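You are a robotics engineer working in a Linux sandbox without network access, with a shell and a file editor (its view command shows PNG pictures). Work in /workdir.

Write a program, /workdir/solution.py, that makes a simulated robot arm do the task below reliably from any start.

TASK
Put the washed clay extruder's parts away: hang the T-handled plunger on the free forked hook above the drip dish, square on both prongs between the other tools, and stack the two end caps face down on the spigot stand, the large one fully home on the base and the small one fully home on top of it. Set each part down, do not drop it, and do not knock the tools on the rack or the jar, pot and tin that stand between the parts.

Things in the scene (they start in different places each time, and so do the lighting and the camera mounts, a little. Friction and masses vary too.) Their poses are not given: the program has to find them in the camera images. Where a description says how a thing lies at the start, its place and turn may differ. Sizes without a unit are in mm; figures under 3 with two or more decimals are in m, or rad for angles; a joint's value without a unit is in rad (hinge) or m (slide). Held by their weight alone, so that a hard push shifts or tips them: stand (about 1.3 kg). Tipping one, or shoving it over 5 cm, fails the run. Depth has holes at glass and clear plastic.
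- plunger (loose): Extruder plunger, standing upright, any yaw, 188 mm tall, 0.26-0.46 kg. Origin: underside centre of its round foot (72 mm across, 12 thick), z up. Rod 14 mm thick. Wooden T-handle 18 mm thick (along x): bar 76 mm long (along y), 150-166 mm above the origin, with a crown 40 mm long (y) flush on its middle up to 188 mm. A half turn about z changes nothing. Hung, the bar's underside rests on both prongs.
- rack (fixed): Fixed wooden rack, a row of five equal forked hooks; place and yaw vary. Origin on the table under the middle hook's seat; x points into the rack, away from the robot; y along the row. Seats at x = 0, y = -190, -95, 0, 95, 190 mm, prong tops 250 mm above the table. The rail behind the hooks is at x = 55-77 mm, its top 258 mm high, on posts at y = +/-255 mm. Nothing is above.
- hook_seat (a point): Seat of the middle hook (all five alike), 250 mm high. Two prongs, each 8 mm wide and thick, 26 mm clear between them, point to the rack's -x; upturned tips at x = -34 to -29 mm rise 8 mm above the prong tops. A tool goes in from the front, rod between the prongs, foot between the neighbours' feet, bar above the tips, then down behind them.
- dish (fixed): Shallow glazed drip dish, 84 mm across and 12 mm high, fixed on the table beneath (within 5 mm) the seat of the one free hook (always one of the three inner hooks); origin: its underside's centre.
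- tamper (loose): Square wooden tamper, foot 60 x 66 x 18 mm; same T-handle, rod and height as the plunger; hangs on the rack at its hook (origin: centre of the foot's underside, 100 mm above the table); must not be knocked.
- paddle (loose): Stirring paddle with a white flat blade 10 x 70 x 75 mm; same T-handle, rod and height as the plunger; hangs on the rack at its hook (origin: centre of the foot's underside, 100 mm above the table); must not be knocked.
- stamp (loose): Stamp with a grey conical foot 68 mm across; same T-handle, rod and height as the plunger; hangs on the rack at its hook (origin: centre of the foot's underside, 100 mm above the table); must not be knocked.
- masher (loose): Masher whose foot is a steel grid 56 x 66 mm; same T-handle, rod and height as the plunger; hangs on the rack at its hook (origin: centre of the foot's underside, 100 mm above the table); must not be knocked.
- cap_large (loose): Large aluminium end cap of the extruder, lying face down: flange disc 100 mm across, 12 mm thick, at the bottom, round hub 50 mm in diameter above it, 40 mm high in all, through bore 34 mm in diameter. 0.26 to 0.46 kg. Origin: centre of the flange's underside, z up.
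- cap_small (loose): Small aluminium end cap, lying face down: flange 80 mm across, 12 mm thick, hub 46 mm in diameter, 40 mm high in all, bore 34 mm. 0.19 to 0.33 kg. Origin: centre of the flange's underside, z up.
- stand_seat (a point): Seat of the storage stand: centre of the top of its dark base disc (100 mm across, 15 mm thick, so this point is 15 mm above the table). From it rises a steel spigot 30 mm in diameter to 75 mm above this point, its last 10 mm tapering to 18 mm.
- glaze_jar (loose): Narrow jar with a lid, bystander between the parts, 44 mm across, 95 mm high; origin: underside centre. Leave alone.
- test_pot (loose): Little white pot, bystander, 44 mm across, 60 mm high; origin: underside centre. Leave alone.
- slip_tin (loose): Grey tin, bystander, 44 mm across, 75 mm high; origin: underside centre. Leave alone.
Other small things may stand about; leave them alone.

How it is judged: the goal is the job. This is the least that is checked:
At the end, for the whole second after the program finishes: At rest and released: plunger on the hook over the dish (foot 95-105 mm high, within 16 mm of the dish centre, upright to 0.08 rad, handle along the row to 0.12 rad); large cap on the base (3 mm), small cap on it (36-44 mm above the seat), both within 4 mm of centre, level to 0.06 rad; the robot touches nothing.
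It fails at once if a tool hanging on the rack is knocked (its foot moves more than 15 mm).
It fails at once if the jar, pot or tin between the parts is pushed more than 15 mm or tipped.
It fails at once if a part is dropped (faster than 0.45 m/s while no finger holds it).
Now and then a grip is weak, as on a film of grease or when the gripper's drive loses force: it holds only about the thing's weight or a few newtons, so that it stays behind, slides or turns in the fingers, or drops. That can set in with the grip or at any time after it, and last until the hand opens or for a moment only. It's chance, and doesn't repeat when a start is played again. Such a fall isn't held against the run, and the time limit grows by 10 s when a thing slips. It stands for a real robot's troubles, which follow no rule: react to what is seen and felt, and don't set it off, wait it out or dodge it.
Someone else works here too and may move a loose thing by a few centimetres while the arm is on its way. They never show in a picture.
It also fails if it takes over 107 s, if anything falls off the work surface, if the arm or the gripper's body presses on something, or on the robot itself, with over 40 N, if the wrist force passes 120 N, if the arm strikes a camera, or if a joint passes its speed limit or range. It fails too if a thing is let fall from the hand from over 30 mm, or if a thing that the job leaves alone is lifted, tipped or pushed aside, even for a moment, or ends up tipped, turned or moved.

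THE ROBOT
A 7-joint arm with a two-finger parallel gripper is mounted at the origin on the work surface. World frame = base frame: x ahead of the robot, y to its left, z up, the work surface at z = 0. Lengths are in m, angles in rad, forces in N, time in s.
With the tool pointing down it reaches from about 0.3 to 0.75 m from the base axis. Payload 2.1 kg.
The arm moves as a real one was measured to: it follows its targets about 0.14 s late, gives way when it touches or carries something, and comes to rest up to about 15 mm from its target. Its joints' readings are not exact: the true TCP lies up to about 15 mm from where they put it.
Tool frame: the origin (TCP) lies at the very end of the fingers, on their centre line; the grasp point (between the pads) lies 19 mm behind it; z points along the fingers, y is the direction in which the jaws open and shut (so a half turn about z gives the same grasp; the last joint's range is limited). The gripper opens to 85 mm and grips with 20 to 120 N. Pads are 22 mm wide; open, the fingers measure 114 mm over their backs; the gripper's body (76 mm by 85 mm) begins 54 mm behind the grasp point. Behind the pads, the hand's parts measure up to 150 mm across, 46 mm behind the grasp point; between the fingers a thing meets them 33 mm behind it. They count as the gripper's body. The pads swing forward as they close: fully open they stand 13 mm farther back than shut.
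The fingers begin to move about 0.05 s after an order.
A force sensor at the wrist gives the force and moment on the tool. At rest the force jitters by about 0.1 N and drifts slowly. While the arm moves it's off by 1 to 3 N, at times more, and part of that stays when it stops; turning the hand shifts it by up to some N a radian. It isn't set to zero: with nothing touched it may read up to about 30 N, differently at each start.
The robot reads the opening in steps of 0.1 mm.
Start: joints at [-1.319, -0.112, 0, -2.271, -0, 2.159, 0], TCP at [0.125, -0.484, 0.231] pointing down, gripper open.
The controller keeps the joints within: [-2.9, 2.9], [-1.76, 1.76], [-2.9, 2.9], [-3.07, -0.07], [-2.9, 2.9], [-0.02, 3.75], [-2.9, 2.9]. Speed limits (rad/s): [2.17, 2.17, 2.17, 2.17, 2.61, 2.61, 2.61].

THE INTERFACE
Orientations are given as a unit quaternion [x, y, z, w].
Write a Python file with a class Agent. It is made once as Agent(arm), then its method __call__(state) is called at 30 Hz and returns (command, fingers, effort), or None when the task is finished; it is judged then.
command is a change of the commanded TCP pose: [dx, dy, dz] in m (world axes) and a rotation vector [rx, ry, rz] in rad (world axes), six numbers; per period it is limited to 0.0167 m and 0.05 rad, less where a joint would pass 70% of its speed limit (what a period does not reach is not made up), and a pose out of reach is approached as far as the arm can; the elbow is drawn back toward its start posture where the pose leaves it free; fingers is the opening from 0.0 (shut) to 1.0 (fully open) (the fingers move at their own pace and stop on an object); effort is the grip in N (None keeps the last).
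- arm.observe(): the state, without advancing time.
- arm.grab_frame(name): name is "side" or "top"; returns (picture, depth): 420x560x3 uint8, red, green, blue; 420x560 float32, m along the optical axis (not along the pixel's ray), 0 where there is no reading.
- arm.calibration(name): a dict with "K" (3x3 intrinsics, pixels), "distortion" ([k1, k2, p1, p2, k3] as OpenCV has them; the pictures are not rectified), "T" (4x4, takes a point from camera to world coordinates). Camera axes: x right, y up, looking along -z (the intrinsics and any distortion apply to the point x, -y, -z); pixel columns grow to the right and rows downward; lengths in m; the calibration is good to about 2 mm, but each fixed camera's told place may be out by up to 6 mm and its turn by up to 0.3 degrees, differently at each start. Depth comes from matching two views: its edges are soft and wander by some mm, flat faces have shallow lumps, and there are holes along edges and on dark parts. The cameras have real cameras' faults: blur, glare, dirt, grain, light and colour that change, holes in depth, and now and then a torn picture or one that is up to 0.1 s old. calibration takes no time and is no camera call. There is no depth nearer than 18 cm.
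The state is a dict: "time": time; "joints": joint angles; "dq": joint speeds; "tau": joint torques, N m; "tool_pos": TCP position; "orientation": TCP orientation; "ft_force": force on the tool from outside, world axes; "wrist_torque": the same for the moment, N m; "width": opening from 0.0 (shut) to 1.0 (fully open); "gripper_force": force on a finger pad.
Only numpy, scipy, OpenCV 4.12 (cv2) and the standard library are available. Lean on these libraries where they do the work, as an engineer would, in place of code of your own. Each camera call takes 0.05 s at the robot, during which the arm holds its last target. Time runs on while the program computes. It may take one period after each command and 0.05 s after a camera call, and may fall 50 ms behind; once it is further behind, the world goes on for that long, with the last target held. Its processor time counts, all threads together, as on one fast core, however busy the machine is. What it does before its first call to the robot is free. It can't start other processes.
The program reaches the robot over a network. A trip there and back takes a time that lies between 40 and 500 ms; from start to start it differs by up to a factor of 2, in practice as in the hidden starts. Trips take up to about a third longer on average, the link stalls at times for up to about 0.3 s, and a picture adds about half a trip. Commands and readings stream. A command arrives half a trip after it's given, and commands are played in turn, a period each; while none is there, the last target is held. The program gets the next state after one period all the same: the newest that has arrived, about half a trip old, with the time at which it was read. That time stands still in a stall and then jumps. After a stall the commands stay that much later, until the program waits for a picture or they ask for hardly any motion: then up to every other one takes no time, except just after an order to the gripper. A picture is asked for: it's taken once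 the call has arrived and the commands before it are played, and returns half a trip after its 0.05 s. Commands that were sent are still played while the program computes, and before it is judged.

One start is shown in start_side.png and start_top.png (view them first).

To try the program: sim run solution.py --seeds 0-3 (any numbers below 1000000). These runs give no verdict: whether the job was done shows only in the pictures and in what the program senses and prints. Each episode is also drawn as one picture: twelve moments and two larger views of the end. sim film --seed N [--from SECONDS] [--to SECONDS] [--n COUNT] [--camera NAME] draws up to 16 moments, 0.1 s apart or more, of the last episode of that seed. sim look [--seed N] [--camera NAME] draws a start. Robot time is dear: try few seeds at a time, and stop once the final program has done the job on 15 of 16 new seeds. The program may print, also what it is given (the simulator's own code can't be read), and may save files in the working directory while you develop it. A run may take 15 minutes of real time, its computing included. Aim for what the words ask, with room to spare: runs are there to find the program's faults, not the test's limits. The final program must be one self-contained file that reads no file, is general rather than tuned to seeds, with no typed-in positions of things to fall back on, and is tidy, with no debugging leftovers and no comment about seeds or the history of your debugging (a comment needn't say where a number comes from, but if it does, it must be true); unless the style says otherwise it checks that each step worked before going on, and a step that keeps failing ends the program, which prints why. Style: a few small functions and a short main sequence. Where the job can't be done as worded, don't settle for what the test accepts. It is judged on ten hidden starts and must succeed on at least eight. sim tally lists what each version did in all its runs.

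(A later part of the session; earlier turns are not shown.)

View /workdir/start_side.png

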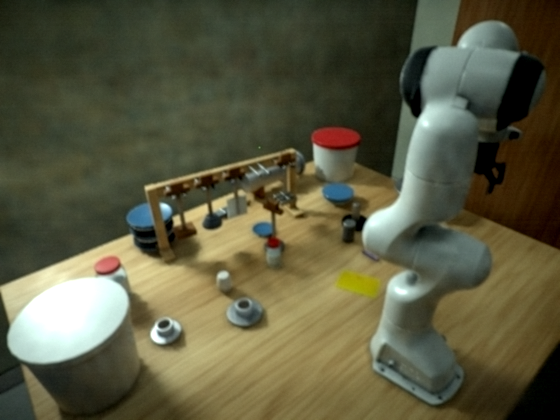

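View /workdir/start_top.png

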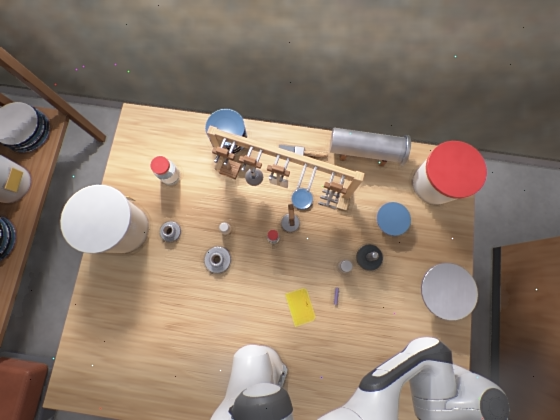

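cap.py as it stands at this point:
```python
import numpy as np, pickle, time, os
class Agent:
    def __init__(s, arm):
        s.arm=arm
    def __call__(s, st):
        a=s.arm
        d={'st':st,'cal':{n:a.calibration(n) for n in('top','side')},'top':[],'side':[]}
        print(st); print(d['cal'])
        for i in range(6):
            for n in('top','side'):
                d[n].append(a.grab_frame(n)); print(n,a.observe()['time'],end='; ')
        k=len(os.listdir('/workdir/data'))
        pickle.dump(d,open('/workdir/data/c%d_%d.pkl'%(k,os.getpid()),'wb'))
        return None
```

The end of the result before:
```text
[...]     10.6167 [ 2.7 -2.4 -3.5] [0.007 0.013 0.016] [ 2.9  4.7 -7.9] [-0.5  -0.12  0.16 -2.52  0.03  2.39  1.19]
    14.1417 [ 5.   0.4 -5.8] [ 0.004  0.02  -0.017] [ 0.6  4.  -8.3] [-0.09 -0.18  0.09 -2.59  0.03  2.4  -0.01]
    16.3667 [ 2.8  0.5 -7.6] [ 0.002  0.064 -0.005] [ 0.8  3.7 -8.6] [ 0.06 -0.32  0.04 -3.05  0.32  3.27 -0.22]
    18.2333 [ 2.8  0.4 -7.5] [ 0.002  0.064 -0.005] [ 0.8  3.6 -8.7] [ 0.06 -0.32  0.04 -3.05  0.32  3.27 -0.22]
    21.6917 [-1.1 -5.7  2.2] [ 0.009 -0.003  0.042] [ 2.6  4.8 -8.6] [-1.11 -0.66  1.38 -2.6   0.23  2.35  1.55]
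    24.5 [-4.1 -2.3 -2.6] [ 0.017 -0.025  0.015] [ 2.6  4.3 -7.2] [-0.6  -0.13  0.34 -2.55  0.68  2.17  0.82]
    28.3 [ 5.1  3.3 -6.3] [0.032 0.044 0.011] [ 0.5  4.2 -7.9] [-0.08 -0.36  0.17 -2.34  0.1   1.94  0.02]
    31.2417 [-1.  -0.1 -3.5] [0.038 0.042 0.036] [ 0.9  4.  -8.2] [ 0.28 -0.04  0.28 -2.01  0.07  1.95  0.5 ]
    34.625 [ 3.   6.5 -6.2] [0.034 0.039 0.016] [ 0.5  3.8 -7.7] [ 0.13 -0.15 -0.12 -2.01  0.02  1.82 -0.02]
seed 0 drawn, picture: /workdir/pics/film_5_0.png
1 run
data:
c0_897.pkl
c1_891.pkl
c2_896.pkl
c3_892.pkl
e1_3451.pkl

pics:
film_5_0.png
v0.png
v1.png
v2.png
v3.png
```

```bash
cd /workdir; cat > v2.py <<'E'
import numpy as np,cv2,pickle,glob,sys
def proj(P,c):
    q=(np.atleast_2d(P)-c['T'][:3,3])@c['T'][:3,:3]*[1,-1,-1]
    return cv2.projectPoints(q,np.zeros(3),np.zeros(3),c['K'],c['distortion'])[0].reshape(-1,2)
if __name__=='__main__':
  d=pickle.load(open(sys.argv[1],'rb'))
  for k,n in((1,'top'),(2,'side')):
    T=[]
    for f in d['fr'][:12]:
        u=proj(f[0]['tool_pos'],d['cal'][n])[0]
        im=cv2.getRectSubPix(f[k][0][...,::-1].copy(),(161,161),tuple(map(float,u)))
        im=cv2.resize(im,None,fx=3,fy=3,interpolation=cv2.INTER_CUBIC); cv2.circle(im,(241,241),3,(0,255,0),-1); T.append(im)
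    while len(T)%4: T.append(T[0]*0)
    cv2.imwrite('pics/h_%s.png'%n,np.vstack([np.hstack(T[i:i+4]) for i in range(0,len(T),4)]))
E
python3 v2.py data/e1_*.pkl
python3 - <<'E'
import pickle,glob,numpy as np
d=pickle.load(open(glob.glob('data/e1*')[0],'rb'))
np.set_printoptions(suppress=True,linewidth=200)
for st,p,r,f in d['log'][-365::6]: print(round(st['time'],2),np.round(p*1e3,1),np.round((st['tool_pos']-p)*1e3,1),np.round(st['ft_force'],1),np.round(st['wrist_torque'],3))
E
```

View /workdir/pics/h_top.png

View /workdir/pics/h_side.png

View /workdir/pics/film_5_0.png

```text
34.39 [500.   0. 350.] [ 3.1  6.  -6.3] [ 0.5  3.7 -8. ] [-0.077 -0.105 -0.009]
35.48 [501.2   0.  350. ] [ 1.8  6.  -6.2] [ 0.7  4.  -8. ] [-0.073 -0.096 -0.017]
35.65 [503.6   0.  350. ] [-0.6  6.  -6.2] [ 0.6  3.8 -7.8] [-0.071 -0.097 -0.006]
35.88 [506.   0. 350.] [-2.8  5.9 -5.9] [ 0.3  3.7 -8.1] [-0.07  -0.087 -0.003]
36.07 [508.4   0.  350. ] [-4.6  5.7 -4.8] [ 1.   4.2 -7.6] [-0.058 -0.084 -0.007]
36.23 [510.8   0.  350. ] [-6.3  5.6 -3.9] [ 0.8  4.  -8. ] [-0.063 -0.087 -0.004]
36.45 [513.2   0.  350. ] [-6.9  5.3 -3.2] [ 0.3  3.7 -8.1] [-0.06  -0.067  0.002]
36.67 [515.6   0.  350. ] [-6.5  5.1 -3.5] [ 0.7  3.8 -8. ] [-0.06  -0.067  0.002]
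36.88 [518.   0. 350.] [-6.2  4.8 -3.7] [ 0.5  4.2 -7.8] [-0.054 -0.083 -0.001]
37.05 [520.4   0.  350. ] [-6.7  4.7 -3.7] [ 0.7  3.5 -8. ] [-0.067 -0.076 -0.008]
37.26 [522.8   0.  350. ] [-6.8  4.5 -3.6] [ 0.6  3.6 -7.3] [-0.063 -0.077 -0.005]
37.47 [522.8   0.  350. ] [-4.4  4.3 -3.6] [ 0.5  4.  -8.1] [-0.051 -0.083 -0.005]
37.62 [520.4   0.  350. ] [-0.1  4.2 -3.6] [ 0.2  3.3 -8.2] [-0.059 -0.075 -0.008]
37.86 [518.   0. 350.] [ 3.6  4.  -3.9] [ 0.1  3.7 -7.8] [-0.052 -0.076 -0.008]
38.02 [515.6   0.  350. ] [ 5.6  4.  -4. ] [ 0.1  4.  -7.7] [-0.052 -0.077  0.002]
38.26 [513.2   0.  350. ] [ 7.4  3.9 -4.2] [ 0.6  3.9 -8. ] [-0.058 -0.085 -0.008]
38.48 [510.8   0.  350. ] [ 9.3  3.8 -4.3] [ 0.9  3.7 -7.7] [-0.06  -0.102 -0.005]
38.68 [508.4   0.  350. ] [11.2  3.8 -4.5] [ 0.9  3.9 -7.9] [-0.046 -0.105 -0.004]
38.81 [506.   0. 350.] [13.3  3.7 -4.5] [ 0.7  3.9 -8. ] [-0.043 -0.103 -0.01 ]
39.08 [503.6   0.  350. ] [15.   3.7 -4.7] [ 0.8  4.1 -8. ] [-0.034 -0.1   -0.01 ]
39.27 [501.2   0.  350. ] [16.7  3.6 -4.5] [ 0.7  4.1 -8.1] [-0.04  -0.116 -0.006]
39.44 [500.    1.2 350. ] [16.4  2.4 -4.3] [ 0.7  3.9 -7.7] [-0.045 -0.117 -0.007]
39.66 [500.    3.6 350. ] [13.6  0.  -4.1] [ 0.7  4.2 -7.7] [-0.039 -0.113  0.002]
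39.88 [500.   6. 350.] [11.2 -1.8 -3.9] [ 0.7  4.  -8. ] [-0.045 -0.093 -0.005]
40.08 [500.    8.4 350. ] [10.6 -2.2 -3.9] [-0.1  3.9 -8.1] [-0.045 -0.109 -0.01 ]
40.24 [500.   10.8 350. ] [10.5 -2.8 -4. ] [ 0.5  3.7 -7.7] [-0.055 -0.117 -0.001]
40.47 [500.   13.2 350. ] [10.4 -3.1 -4. ] [ 0.9  4.3 -7.9] [-0.028 -0.122 -0.003]
40.68 [500.   15.6 350. ] [10.4 -3.4 -4. ] [ 0.9  3.3 -7.6] [-0.036 -0.109 -0.01 ]
40.88 [500.  18. 350.] [10.3 -4.  -4. ] [ 0.   3.9 -7.4] [-0.035 -0.094 -0.007]
41.06 [500.   20.4 350. ] [10.3 -4.8 -4. ] [ 0.4  3.6 -8. ] [-0.042 -0.105  0.   ]
41.27 [500.   22.8 350. ] [10.2 -5.2 -4. ] [ 0.8  3.8 -8. ] [-0.039 -0.117 -0.009]
41.48 [500.   22.8 350. ] [10.2 -3.3 -4. ] [ 0.8  4.4 -8.2] [-0.037 -0.111 -0.006]
41.63 [500.   20.4 350. ] [10.1  0.6 -4. ] [ 0.5  4.  -8.2] [-0.045 -0.119 -0.009]
41.88 [500.  18. 350.] [10.   4.5 -4. ] [ 0.8  3.6 -7.9] [-0.063 -0.119 -0.009]
42.02 [500.   15.6 350. ] [10.   6.9 -4. ] [ 0.7  3.6 -8. ] [-0.044 -0.117 -0.012]
42.27 [500.   13.2 350. ] [10.1  8.6 -4. ] [ 0.7  3.5 -8. ] [-0.039 -0.112 -0.009]
42.46 [500.   10.8 350. ] [10.1  9.2 -4. ] [ 0.5  3.6 -8.4] [-0.04  -0.115 -0.   ]
42.67 [500.    8.4 350. ] [10.2  9.3 -4. ] [ 0.9  3.6 -7.9] [-0.03  -0.116 -0.006]
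42.88 [500.   6. 350.] [10.3  9.5 -4. ] [ 0.9  4.1 -7.6] [-0.032 -0.11  -0.009]
43.08 [500.    3.6 350. ] [10.4  9.8 -4. ] [ 0.8  3.9 -7.7] [-0.038 -0.112  0.004]
43.27 [500.    1.2 350. ] [10.4 10.1 -4. ] [ 0.8  3.7 -7.4] [-0.034 -0.108 -0.008]
43.46 [500.    0.  351.2] [10.4  9.4 -5.2] [ 0.4  4.1 -8. ] [-0.037 -0.105  0.   ]
43.67 [500.    0.  353.6] [10.5  6.9 -7.6] [ 0.8  3.9 -7.5] [-0.036 -0.099 -0.007]
43.88 [500.   0. 356.] [10.5  5.1 -9.8] [ 0.8  3.6 -8. ] [-0.051 -0.115 -0.007]
44.07 [500.    0.  358.4] [ 10.    4.9 -11.1] [ 0.8  3.5 -8.2] [-0.048 -0.116 -0.001]
44.25 [500.    0.  360.8] [  9.    4.9 -11.9] [ 1.   3.8 -8.1] [-0.05  -0.115 -0.004]
44.48 [500.    0.  363.2] [  7.9   4.9 -12.4] [ 0.5  4.3 -8.1] [-0.039 -0.096 -0.   ]
44.67 [500.    0.  365.6] [  6.9   4.8 -13.4] [ 0.8  3.9 -7.8] [-0.027 -0.103 -0.004]
44.88 [500.   0. 368.] [  6.    4.7 -14.1] [ 0.7  3.7 -8.1] [-0.051 -0.109 -0.006]
45.04 [500.    0.  370.4] [  5.7   4.7 -14.6] [ 1.   3.7 -8. ] [-0.059 -0.101 -0.005]
45.26 [500.    0.  372.8] [  5.7   4.6 -14.3] [ 0.6  3.8 -8.1] [-0.057 -0.111 -0.008]
45.46 [500.    0.  372.8] [  5.8   4.5 -11.9] [ 0.4  3.8 -8.2] [-0.046 -0.103 -0.012]
45.66 [500.    0.  370.4] [ 5.8  4.4 -7.1] [ 0.4  4.  -8.1] [-0.052 -0.097 -0.003]
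45.87 [500.   0. 368.] [ 6.   4.3 -3.1] [ 0.6  4.  -8. ] [-0.046 -0.087 -0.004]
46.08 [500.    0.  365.6] [ 6.   4.3 -0.7] [ 0.5  3.8 -8.1] [-0.037 -0.099  0.   ]
46.27 [500.    0.  363.2] [6.  4.2 1.7] [ 0.6  4.  -7.8] [-0.043 -0.092 -0.01 ]
46.48 [500.    0.  360.8] [5.9 4.1 4. ] [ 0.5  3.9 -8.2] [-0.041 -0.101 -0.001]
46.65 [500.    0.  358.4] [5.  4.1 5. ] [ 0.6  4.1 -7.4] [-0.052 -0.108 -0.008]
46.88 [500.   0. 356.] [3.6 4.  5. ] [ 0.6  4.2 -7.8] [-0.038 -0.117 -0.009]
47.06 [500.    0.  353.6] [3.3 4.  5.3] [ 0.3  4.1 -8. ] [-0.035 -0.111 -0.006]
47.24 [500.    0.  351.2] [3.2 4.  5.5] [ 0.7  4.1 -8.2] [-0.038 -0.109 -0.006]
```

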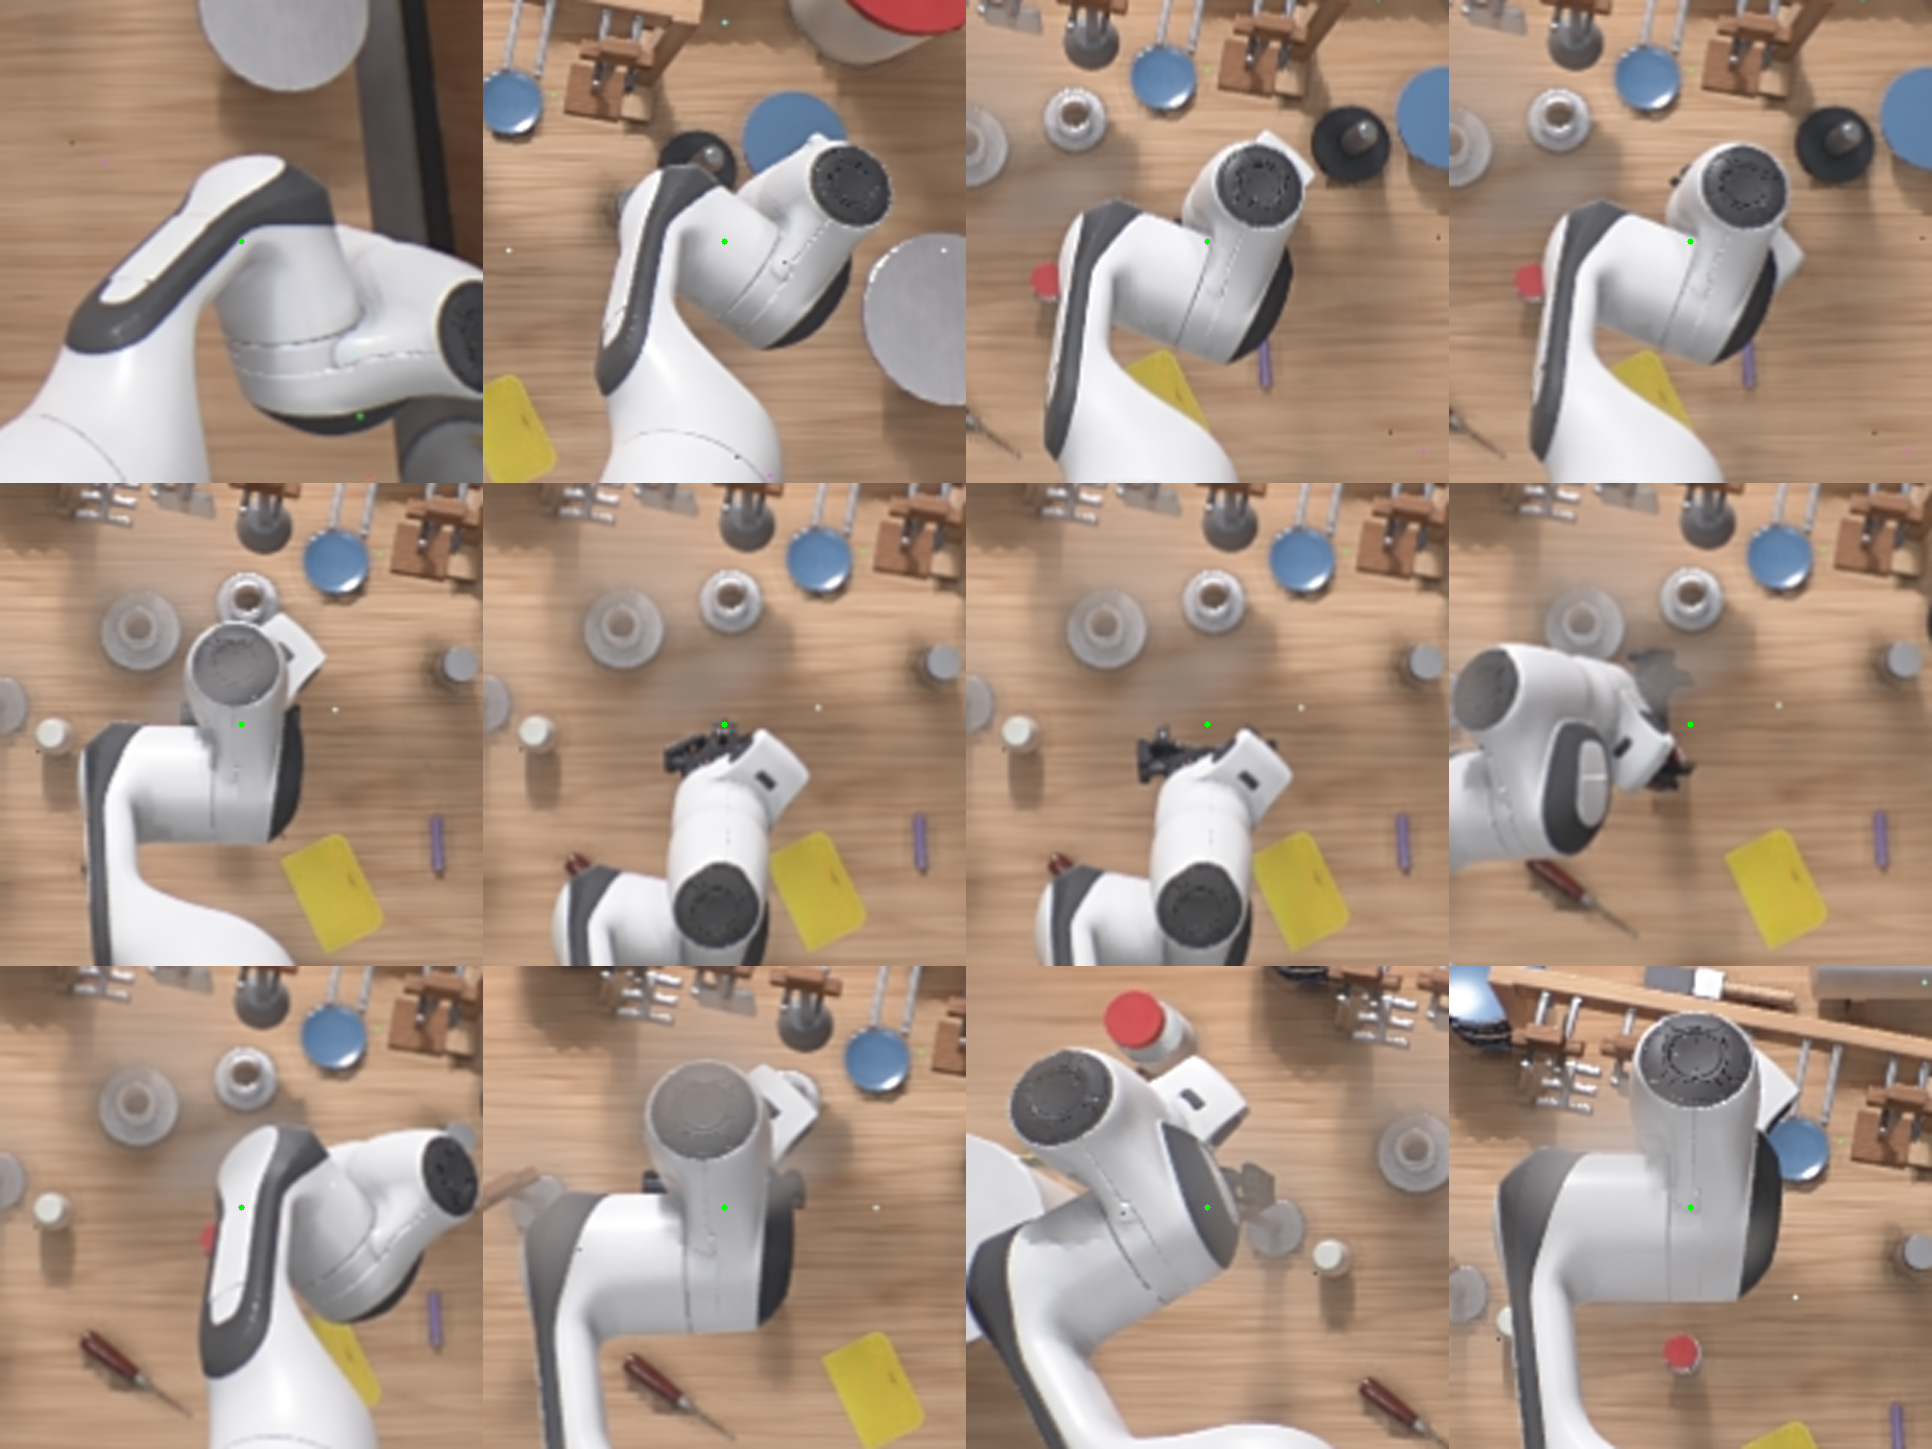

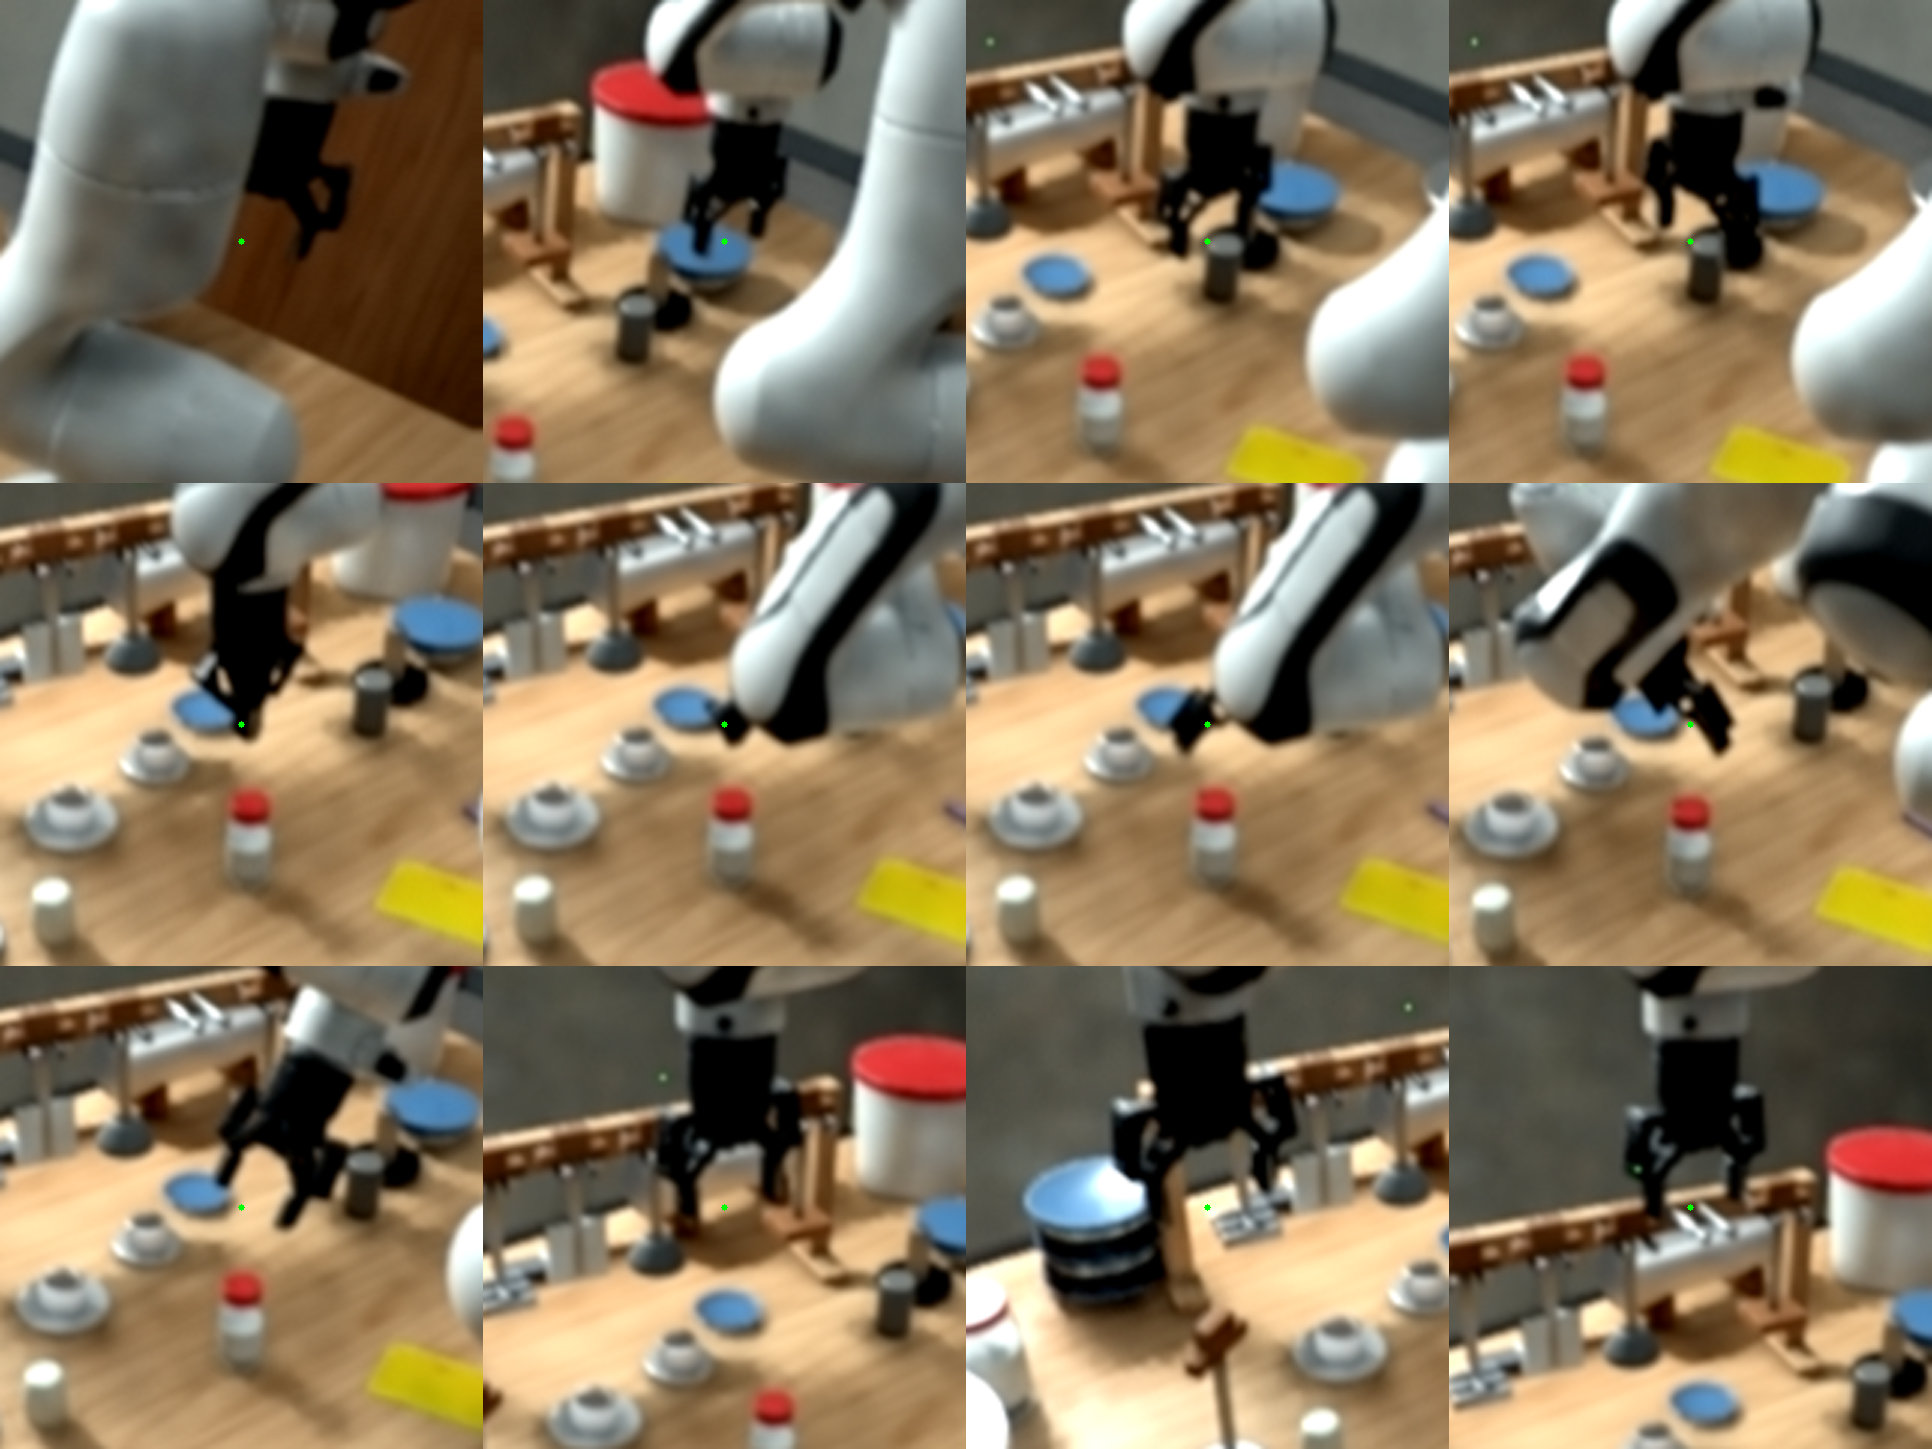

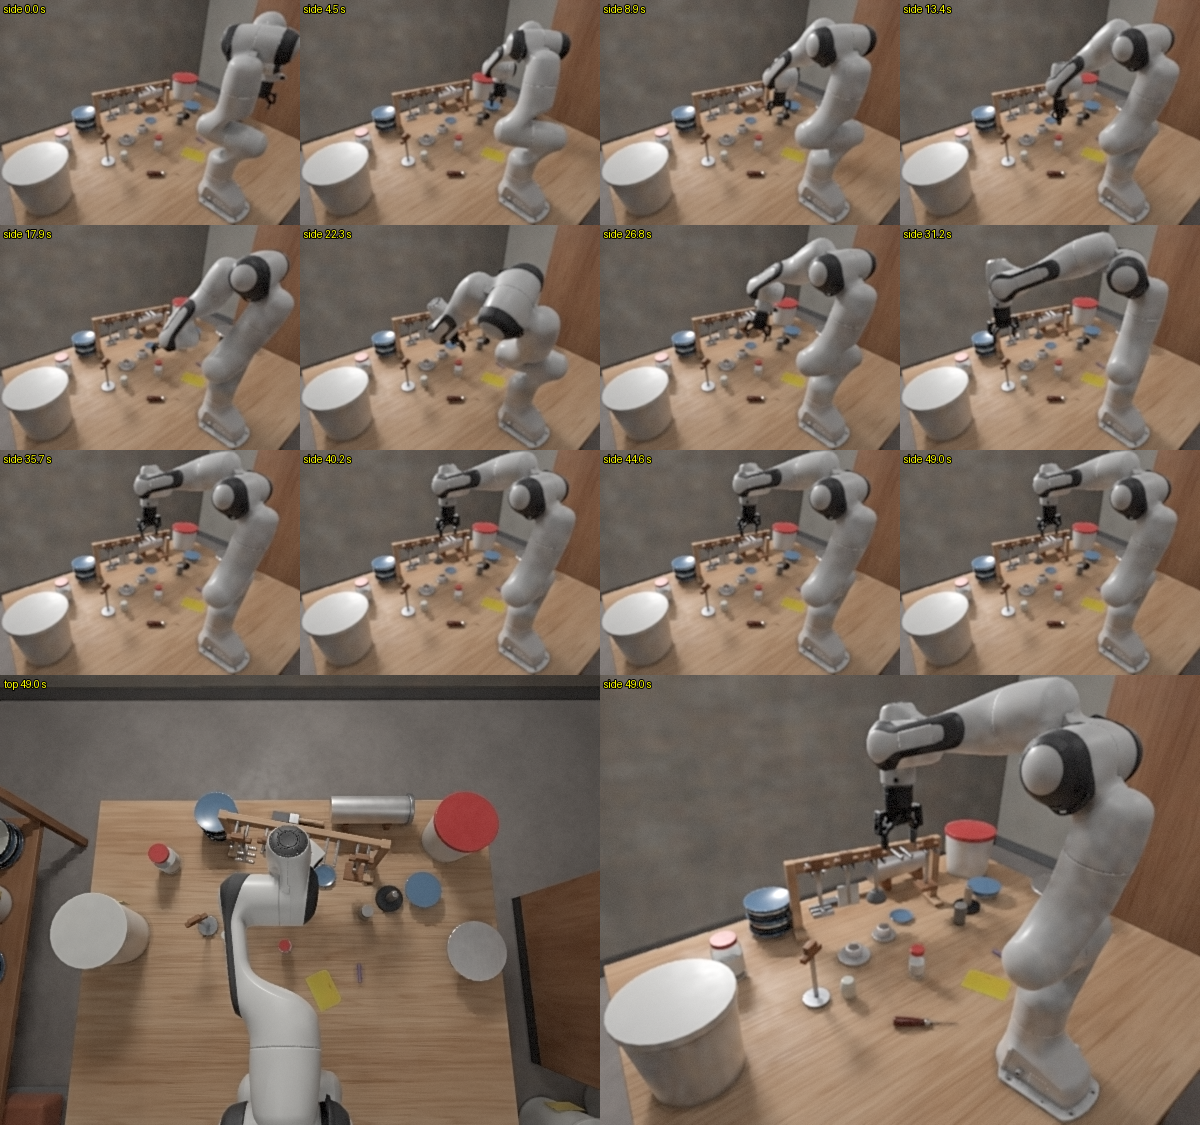

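```bash
cd /workdir; cat > kin.py <<'E'
import numpy as np
from scipy.spatial.transform import Rotation as R
DH=[(0,.333,0),(0,0,-1),(0,.316,1),(.0825,0,1),(-.0825,.384,-1),(0,0,1),(.088,0,1)]
def frames(q):
    T=np.eye(4); out=[]
    for (a,d,k),t in zip(DH,q):
        ca,sa=1-abs(k),k; c,s=np.cos(t),np.sin(t)
        T=T@np.array([[c,-s,0,a],[s*ca,c*ca,-sa,-sa*d],[s*sa,c*sa,ca,ca*d],[0,0,0,1]]); out.append(T)
    return out
def jac(q,p):
    F=frames(q); return np.array([np.r_[np.cross(T[:3,2],p-T[:3,3]),T[:3,2]] for T in F]).T
E
python3 - <<'E'
import pickle,glob,numpy as np
from kin import *
np.set_printoptions(suppress=True,linewidth=200,precision=4)
d=pickle.load(open(glob.glob('data/e1*')[0],'rb'))
for f in d['fr'][::3]:
    st=f[0];T=frames(st['joints'])[-1]
    print(T[:3,:3].T@(st['tool_pos']-T[:3,3]),R.from_matrix(T[:3,:3].T@R.from_quat(st['orientation']).as_matrix()).as_rotvec())
L=d['log']
A=[];b=[]
for i in range(10,420):
    st=L[i][0]
    if np.abs(st['dq']).max()<.1: continue
    J=jac(st['joints'],st['tool_pos'])
    if i%12==0:print(round(st['time'],2),st['dq'],st['joints'][[0,2]])
E
sed -i 's/range(6)/range(2)/; s/print(st); print(d\[.cal.\])//; s/; print(n,a.observe.*//' cap.py; sed -i "s#k=len.*#k=9#" cap.py; sim run cap.py --seeds 4-27 | grep -c ran
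cat > exp2.py <<'E'
import numpy as np, pickle, os
from scipy.spatial.transform import Rotation as R
DH=[(0,.333,0),(0,0,-1),(0,.316,1),(.0825,0,1),(-.0825,.384,-1),(0,0,1),(.088,0,1)]
def frames(q):
    T=np.eye(4); out=[]
    for (a,d,k),t in zip(DH,q):
        ca,sa=1-abs(k),k; c,s=np.cos(t),np.sin(t)
        T=T@np.array([[c,-s,0,a],[s*ca,c*ca,-sa,-sa*d],[s*sa,c*sa,ca,ca*d],[0,0,0,1]]); out.append(T)
    return out
def jac(q,p):
    F=frames(q); return np.array([np.r_[np.cross(T[:3,2],p-T[:3,3]),T[:3,2]] for T in F]).T
def down(yaw,tilt=0): return R.from_euler('z',yaw)*R.from_euler('y',tilt)*R.from_euler('x',np.pi)
class Agent:
    def __init__(s, arm):
        s.arm=arm; s.g=None; s.log=[]; s.fr=[]; s.f=1.;s.tag=''
    def __call__(s, st):
        s.st=st
        if s.g is None:
            s.p=st['tool_pos'].copy(); s.r=R.from_quat(st['orientation']); s.g=s.main()
        c=next(s.g,None)
        s.log.append((st,s.p.copy(),s.r.as_quat(),s.tag))
        if c is None:
            pickle.dump(dict(log=s.log),open('/workdir/data/e2_%d.pkl'%os.getpid(),'wb')); return None
        return c,s.f,40
    def mv(s,p,r,v=.3):
        p0,r0=s.p.copy(),s.r; d=np.array(p)-p0; w=(r*r0.inv()).as_rotvec()
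        n=int(30*max(1.57*np.linalg.norm(d)/v,1.57*np.linalg.norm(w)/1.2,.4))
        u=.5-.5*np.cos(np.pi*np.arange(n+1)/n)
        for a in np.diff(u):
            s.p=s.p+a*d; s.r=R.from_rotvec(a*w)*s.r
            yield np.r_[a*d,a*w]
    def wait(s,t):
        for i in range(int(t*30)): yield np.zeros(6)
    def dither(s,amp,per,n=36):
        J=jac(s.st['joints'],s.st['tool_pos']); prev=np.zeros(6)
        ph=np.array([0,.5,0,0,.5,1.5,1])*np.pi
        for i in range(n+1):
            o=J@(amp*np.array([1,1,1,1,1,1,1.5])*np.cos(2*np.pi*i/per+ph))*(i<n)*min(1,(i+1)/3)
            yield o-prev; prev=o
    def rep(s,t):
        st=s.st
        print(t,st['time'],np.round((st['tool_pos']-s.p)*1e3,1),np.round((R.from_quat(st['orientation'])*s.r.inv()).as_rotvec(),3),np.round(st['ft_force'],1),np.round(st['joints'],2))
    def main(s):
        yield from s.mv([.35,-.35,.3],down(-.8))
        pts=[[.45,-.2,.25],[.42,0,.25],[.38,0.1,.3],[.42,-.1,.22]]
        for k,(amp,per) in enumerate([(.01,4),(.02,4),(.01,6),(.015,6),(.02,6),(.015,8)]):
            yield from s.mv(pts[k%4],down(-.3*(k%2))); yield from s.wait(.6); s.rep('pre')
            s.tag=(amp,per); yield from s.dither(amp,per); s.tag=''; yield from s.wait(.4); s.rep((amp,per))
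        s.f=0
        yield from s.mv([.33,-.03,.2],down(0))
        yield from s.mv([.33,-.03,.035],down(0)); yield from s.wait(.5)
        f0=s.st['ft_force'][2]; s.tag='press'
        while s.st['ft_force'][2]-f0<20:
            s.p[2]-=.0005; yield np.array([0,0,-.0005,0,0,0])
        for i in range(60):
            s.p[2]+=.001; yield np.array([0,0,.001,0,0,0])
E
sim run exp2.py --seeds 0
```

```text
[-0.     -0.      0.2804] [ 0. -0. -0.]
[-0.     -0.      0.2804] [ 0. -0. -0.]
[-0.     -0.      0.2804] [ 0. -0.  0.]
[-0.     -0.      0.2804] [ 0. -0. -0.]
2.18 [ 0.2876 -0.1601  0.2335 -0.0005  0.0108 -0.167   0.0003] [-1.2602  0.0583]
2.58 [ 0.3461 -0.091   0.2253  0.1091  0.0446 -0.171   0.0013] [-1.1271  0.1565]
2.94 [ 0.1909  0.0002  0.0437  0.1127  0.0007 -0.0885 -0.0002] [-1.0249  0.2091]
3.38 [ 0.1518  0.2898 -0.0124 -0.      0.0005  0.3153 -0.6184] [-0.9817  0.2078]
3.77 [ 0.1845  0.5887  0.0005  0.0619 -0.1474  0.4745 -0.8155] [-0.9041  0.2073]
4.17 [ 0.0583  0.1136 -0.0436  0.094  -0.0069  0.0011 -0.1247] [-0.8587  0.2049]
6.05 [ 0.2968 -0.4153  0.1331 -0.5741  0.0868  0.1339  0.3522] [-0.7357  0.1656]
6.45 [ 0.2621 -0.3791  0.0978 -0.4099  0.0925  0.0549  0.2766] [-0.608   0.2303]
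8.31 [ 0.0328 -0.0005 -0.0308 -0.0008 -0.0007 -0.0007  0.3173] [-0.5224  0.1768]
8.73 [-0.     -0.      0.0005  0.0003 -0.0005  0.001   0.95  ] [-0.517   0.1724]
9.1 [-0.0006 -0.0002 -0.0009  0.0005  0.0001 -0.0006  1.1906] [-0.517   0.1724]
9.49 [-0.0003  0.001  -0.0001 -0.      0.0005 -0.0006  1.039 ] [-0.517   0.1724]
9.9 [-0.0006 -0.0001 -0.0006  0.0001  0.0001 -0.0008  0.4989] [-0.517   0.1725]
12.2 [ 0.1975 -0.0479 -0.0121 -0.061  -0.0006  0.0063 -0.6905] [-0.4148  0.1264]
12.62 [ 0.2768 -0.0704 -0.0098 -0.0738 -0.0003  0.0044 -0.927 ] [-0.3127  0.123 ]
12.99 [ 0.2501 -0.0332 -0.0174 -0.0352  0.0005  0.0029 -0.7993] [-0.2103  0.1182]
13.38 [ 0.1567 -0.0048 -0.0264 -0.0054  0.0002  0.0013 -0.4391] [-0.128   0.1097]
15.28 [ 0.0357 -0.1988 -0.0317 -0.456   0.0009  0.8965 -0.0133] [-0.0725  0.0733]
15.68 [ 0.1956 -0.1473 -0.0893 -0.7699  0.3475  1.3727 -0.2   ] [-0.0313  0.046 ]
24
seed 0: ran (29.48 s)
  peaks (forces smoothed over 0.04 s; joint_speed as a share of its limit): {'wrist_N': 34.31, 'joint_speed': 0.48}
  printed:
    pre 2.9417 [-2.5  0.6  0.7] [-0.005  0.01  -0.014] [ 1.2  4.1 -8. ] [-0.68 -0.16  0.26 -2.27  0.04  2.1  -0.43]
    (0.01, 4) 4.5833 [-1.4  2.1 -2.1] [ 0.005  0.006 -0.001] [ 0.8  3.8 -8. ] [-0.57 -0.15  0.15 -2.27  0.03  2.11 -0.44]
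    pre 6.2167 [ 5.7 -2.8 -3.5] [-0.008  0.02   0.018] [ 0.9  3.5 -7.9] [-0.3  -0.35  0.28 -2.46  0.1   2.1   0.2 ]
    (0.02, 4) 7.85 [ 3.2 -0.4 -2.2] [-0.018  0.015  0.016] [ 1.2  4.3 -7.9] [-0.16 -0.36  0.16 -2.47  0.04  2.1   0.25]
    pre 9.05 [ 7.5 -1.9  2. ] [-0.045 -0.015  0.009] [ 0.1  3.2 -8.2] [ 0.07 -0.5   0.18 -2.45  0.04  1.96  0.21]
    (0.01, 6) 10.6833 [ 2.9 -0.7  1.5] [-0.032 -0.002  0.021] [ 1.1  3.9 -7.3] [ 0.15 -0.5   0.11 -2.45  0.02  1.95  0.22]
    pre 12.4167 [-0.6  5.   1.5] [-0.03   0.006  0.013] [ 0.3  4.7 -8.3] [-0.06 -0.31 -0.15 -2.5  -0.09  2.19  0.14]
    (0.015, 6) 14.05 [1.1 2.5 1.2] [-0.052  0.019  0.022] [ 0.6  4.8 -8.1] [-0.13 -0.3  -0.07 -2.49 -0.09  2.18  0.14]
    pre 15.2167 [2.3 2.8 0.8] [-0.058 -0.014  0.006] [ 0.8  3.8 -8.3] [-0.22 -0.18 -0.16 -2.3  -0.09  2.15 -0.34]
    (0.02, 6) 16.8333 [1.6 1.9 0.2] [-0.07   0.014  0.016] [ 0.5  4.  -8.1] [-0.29 -0.16 -0.09 -2.28 -0.1   2.13 -0.34]
    pre 18.4667 [ 9.4 -6.9  0.7] [-0.088  0.042  0.033] [ 1.   4.  -8.4] [-0.17 -0.32  0.19 -2.42 -0.03  2.06  0.29]
    (0.015, 8) 20.1167 [ 5.3 -2.3  2. ] [-0.087  0.043  0.019] [ 0.7  4.4 -7.9] [-0.09 -0.33  0.13 -2.43 -0.05  2.06  0.33]
seed 0 drawn, picture: /workdir/pics/film_30_0.png
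1 run
```

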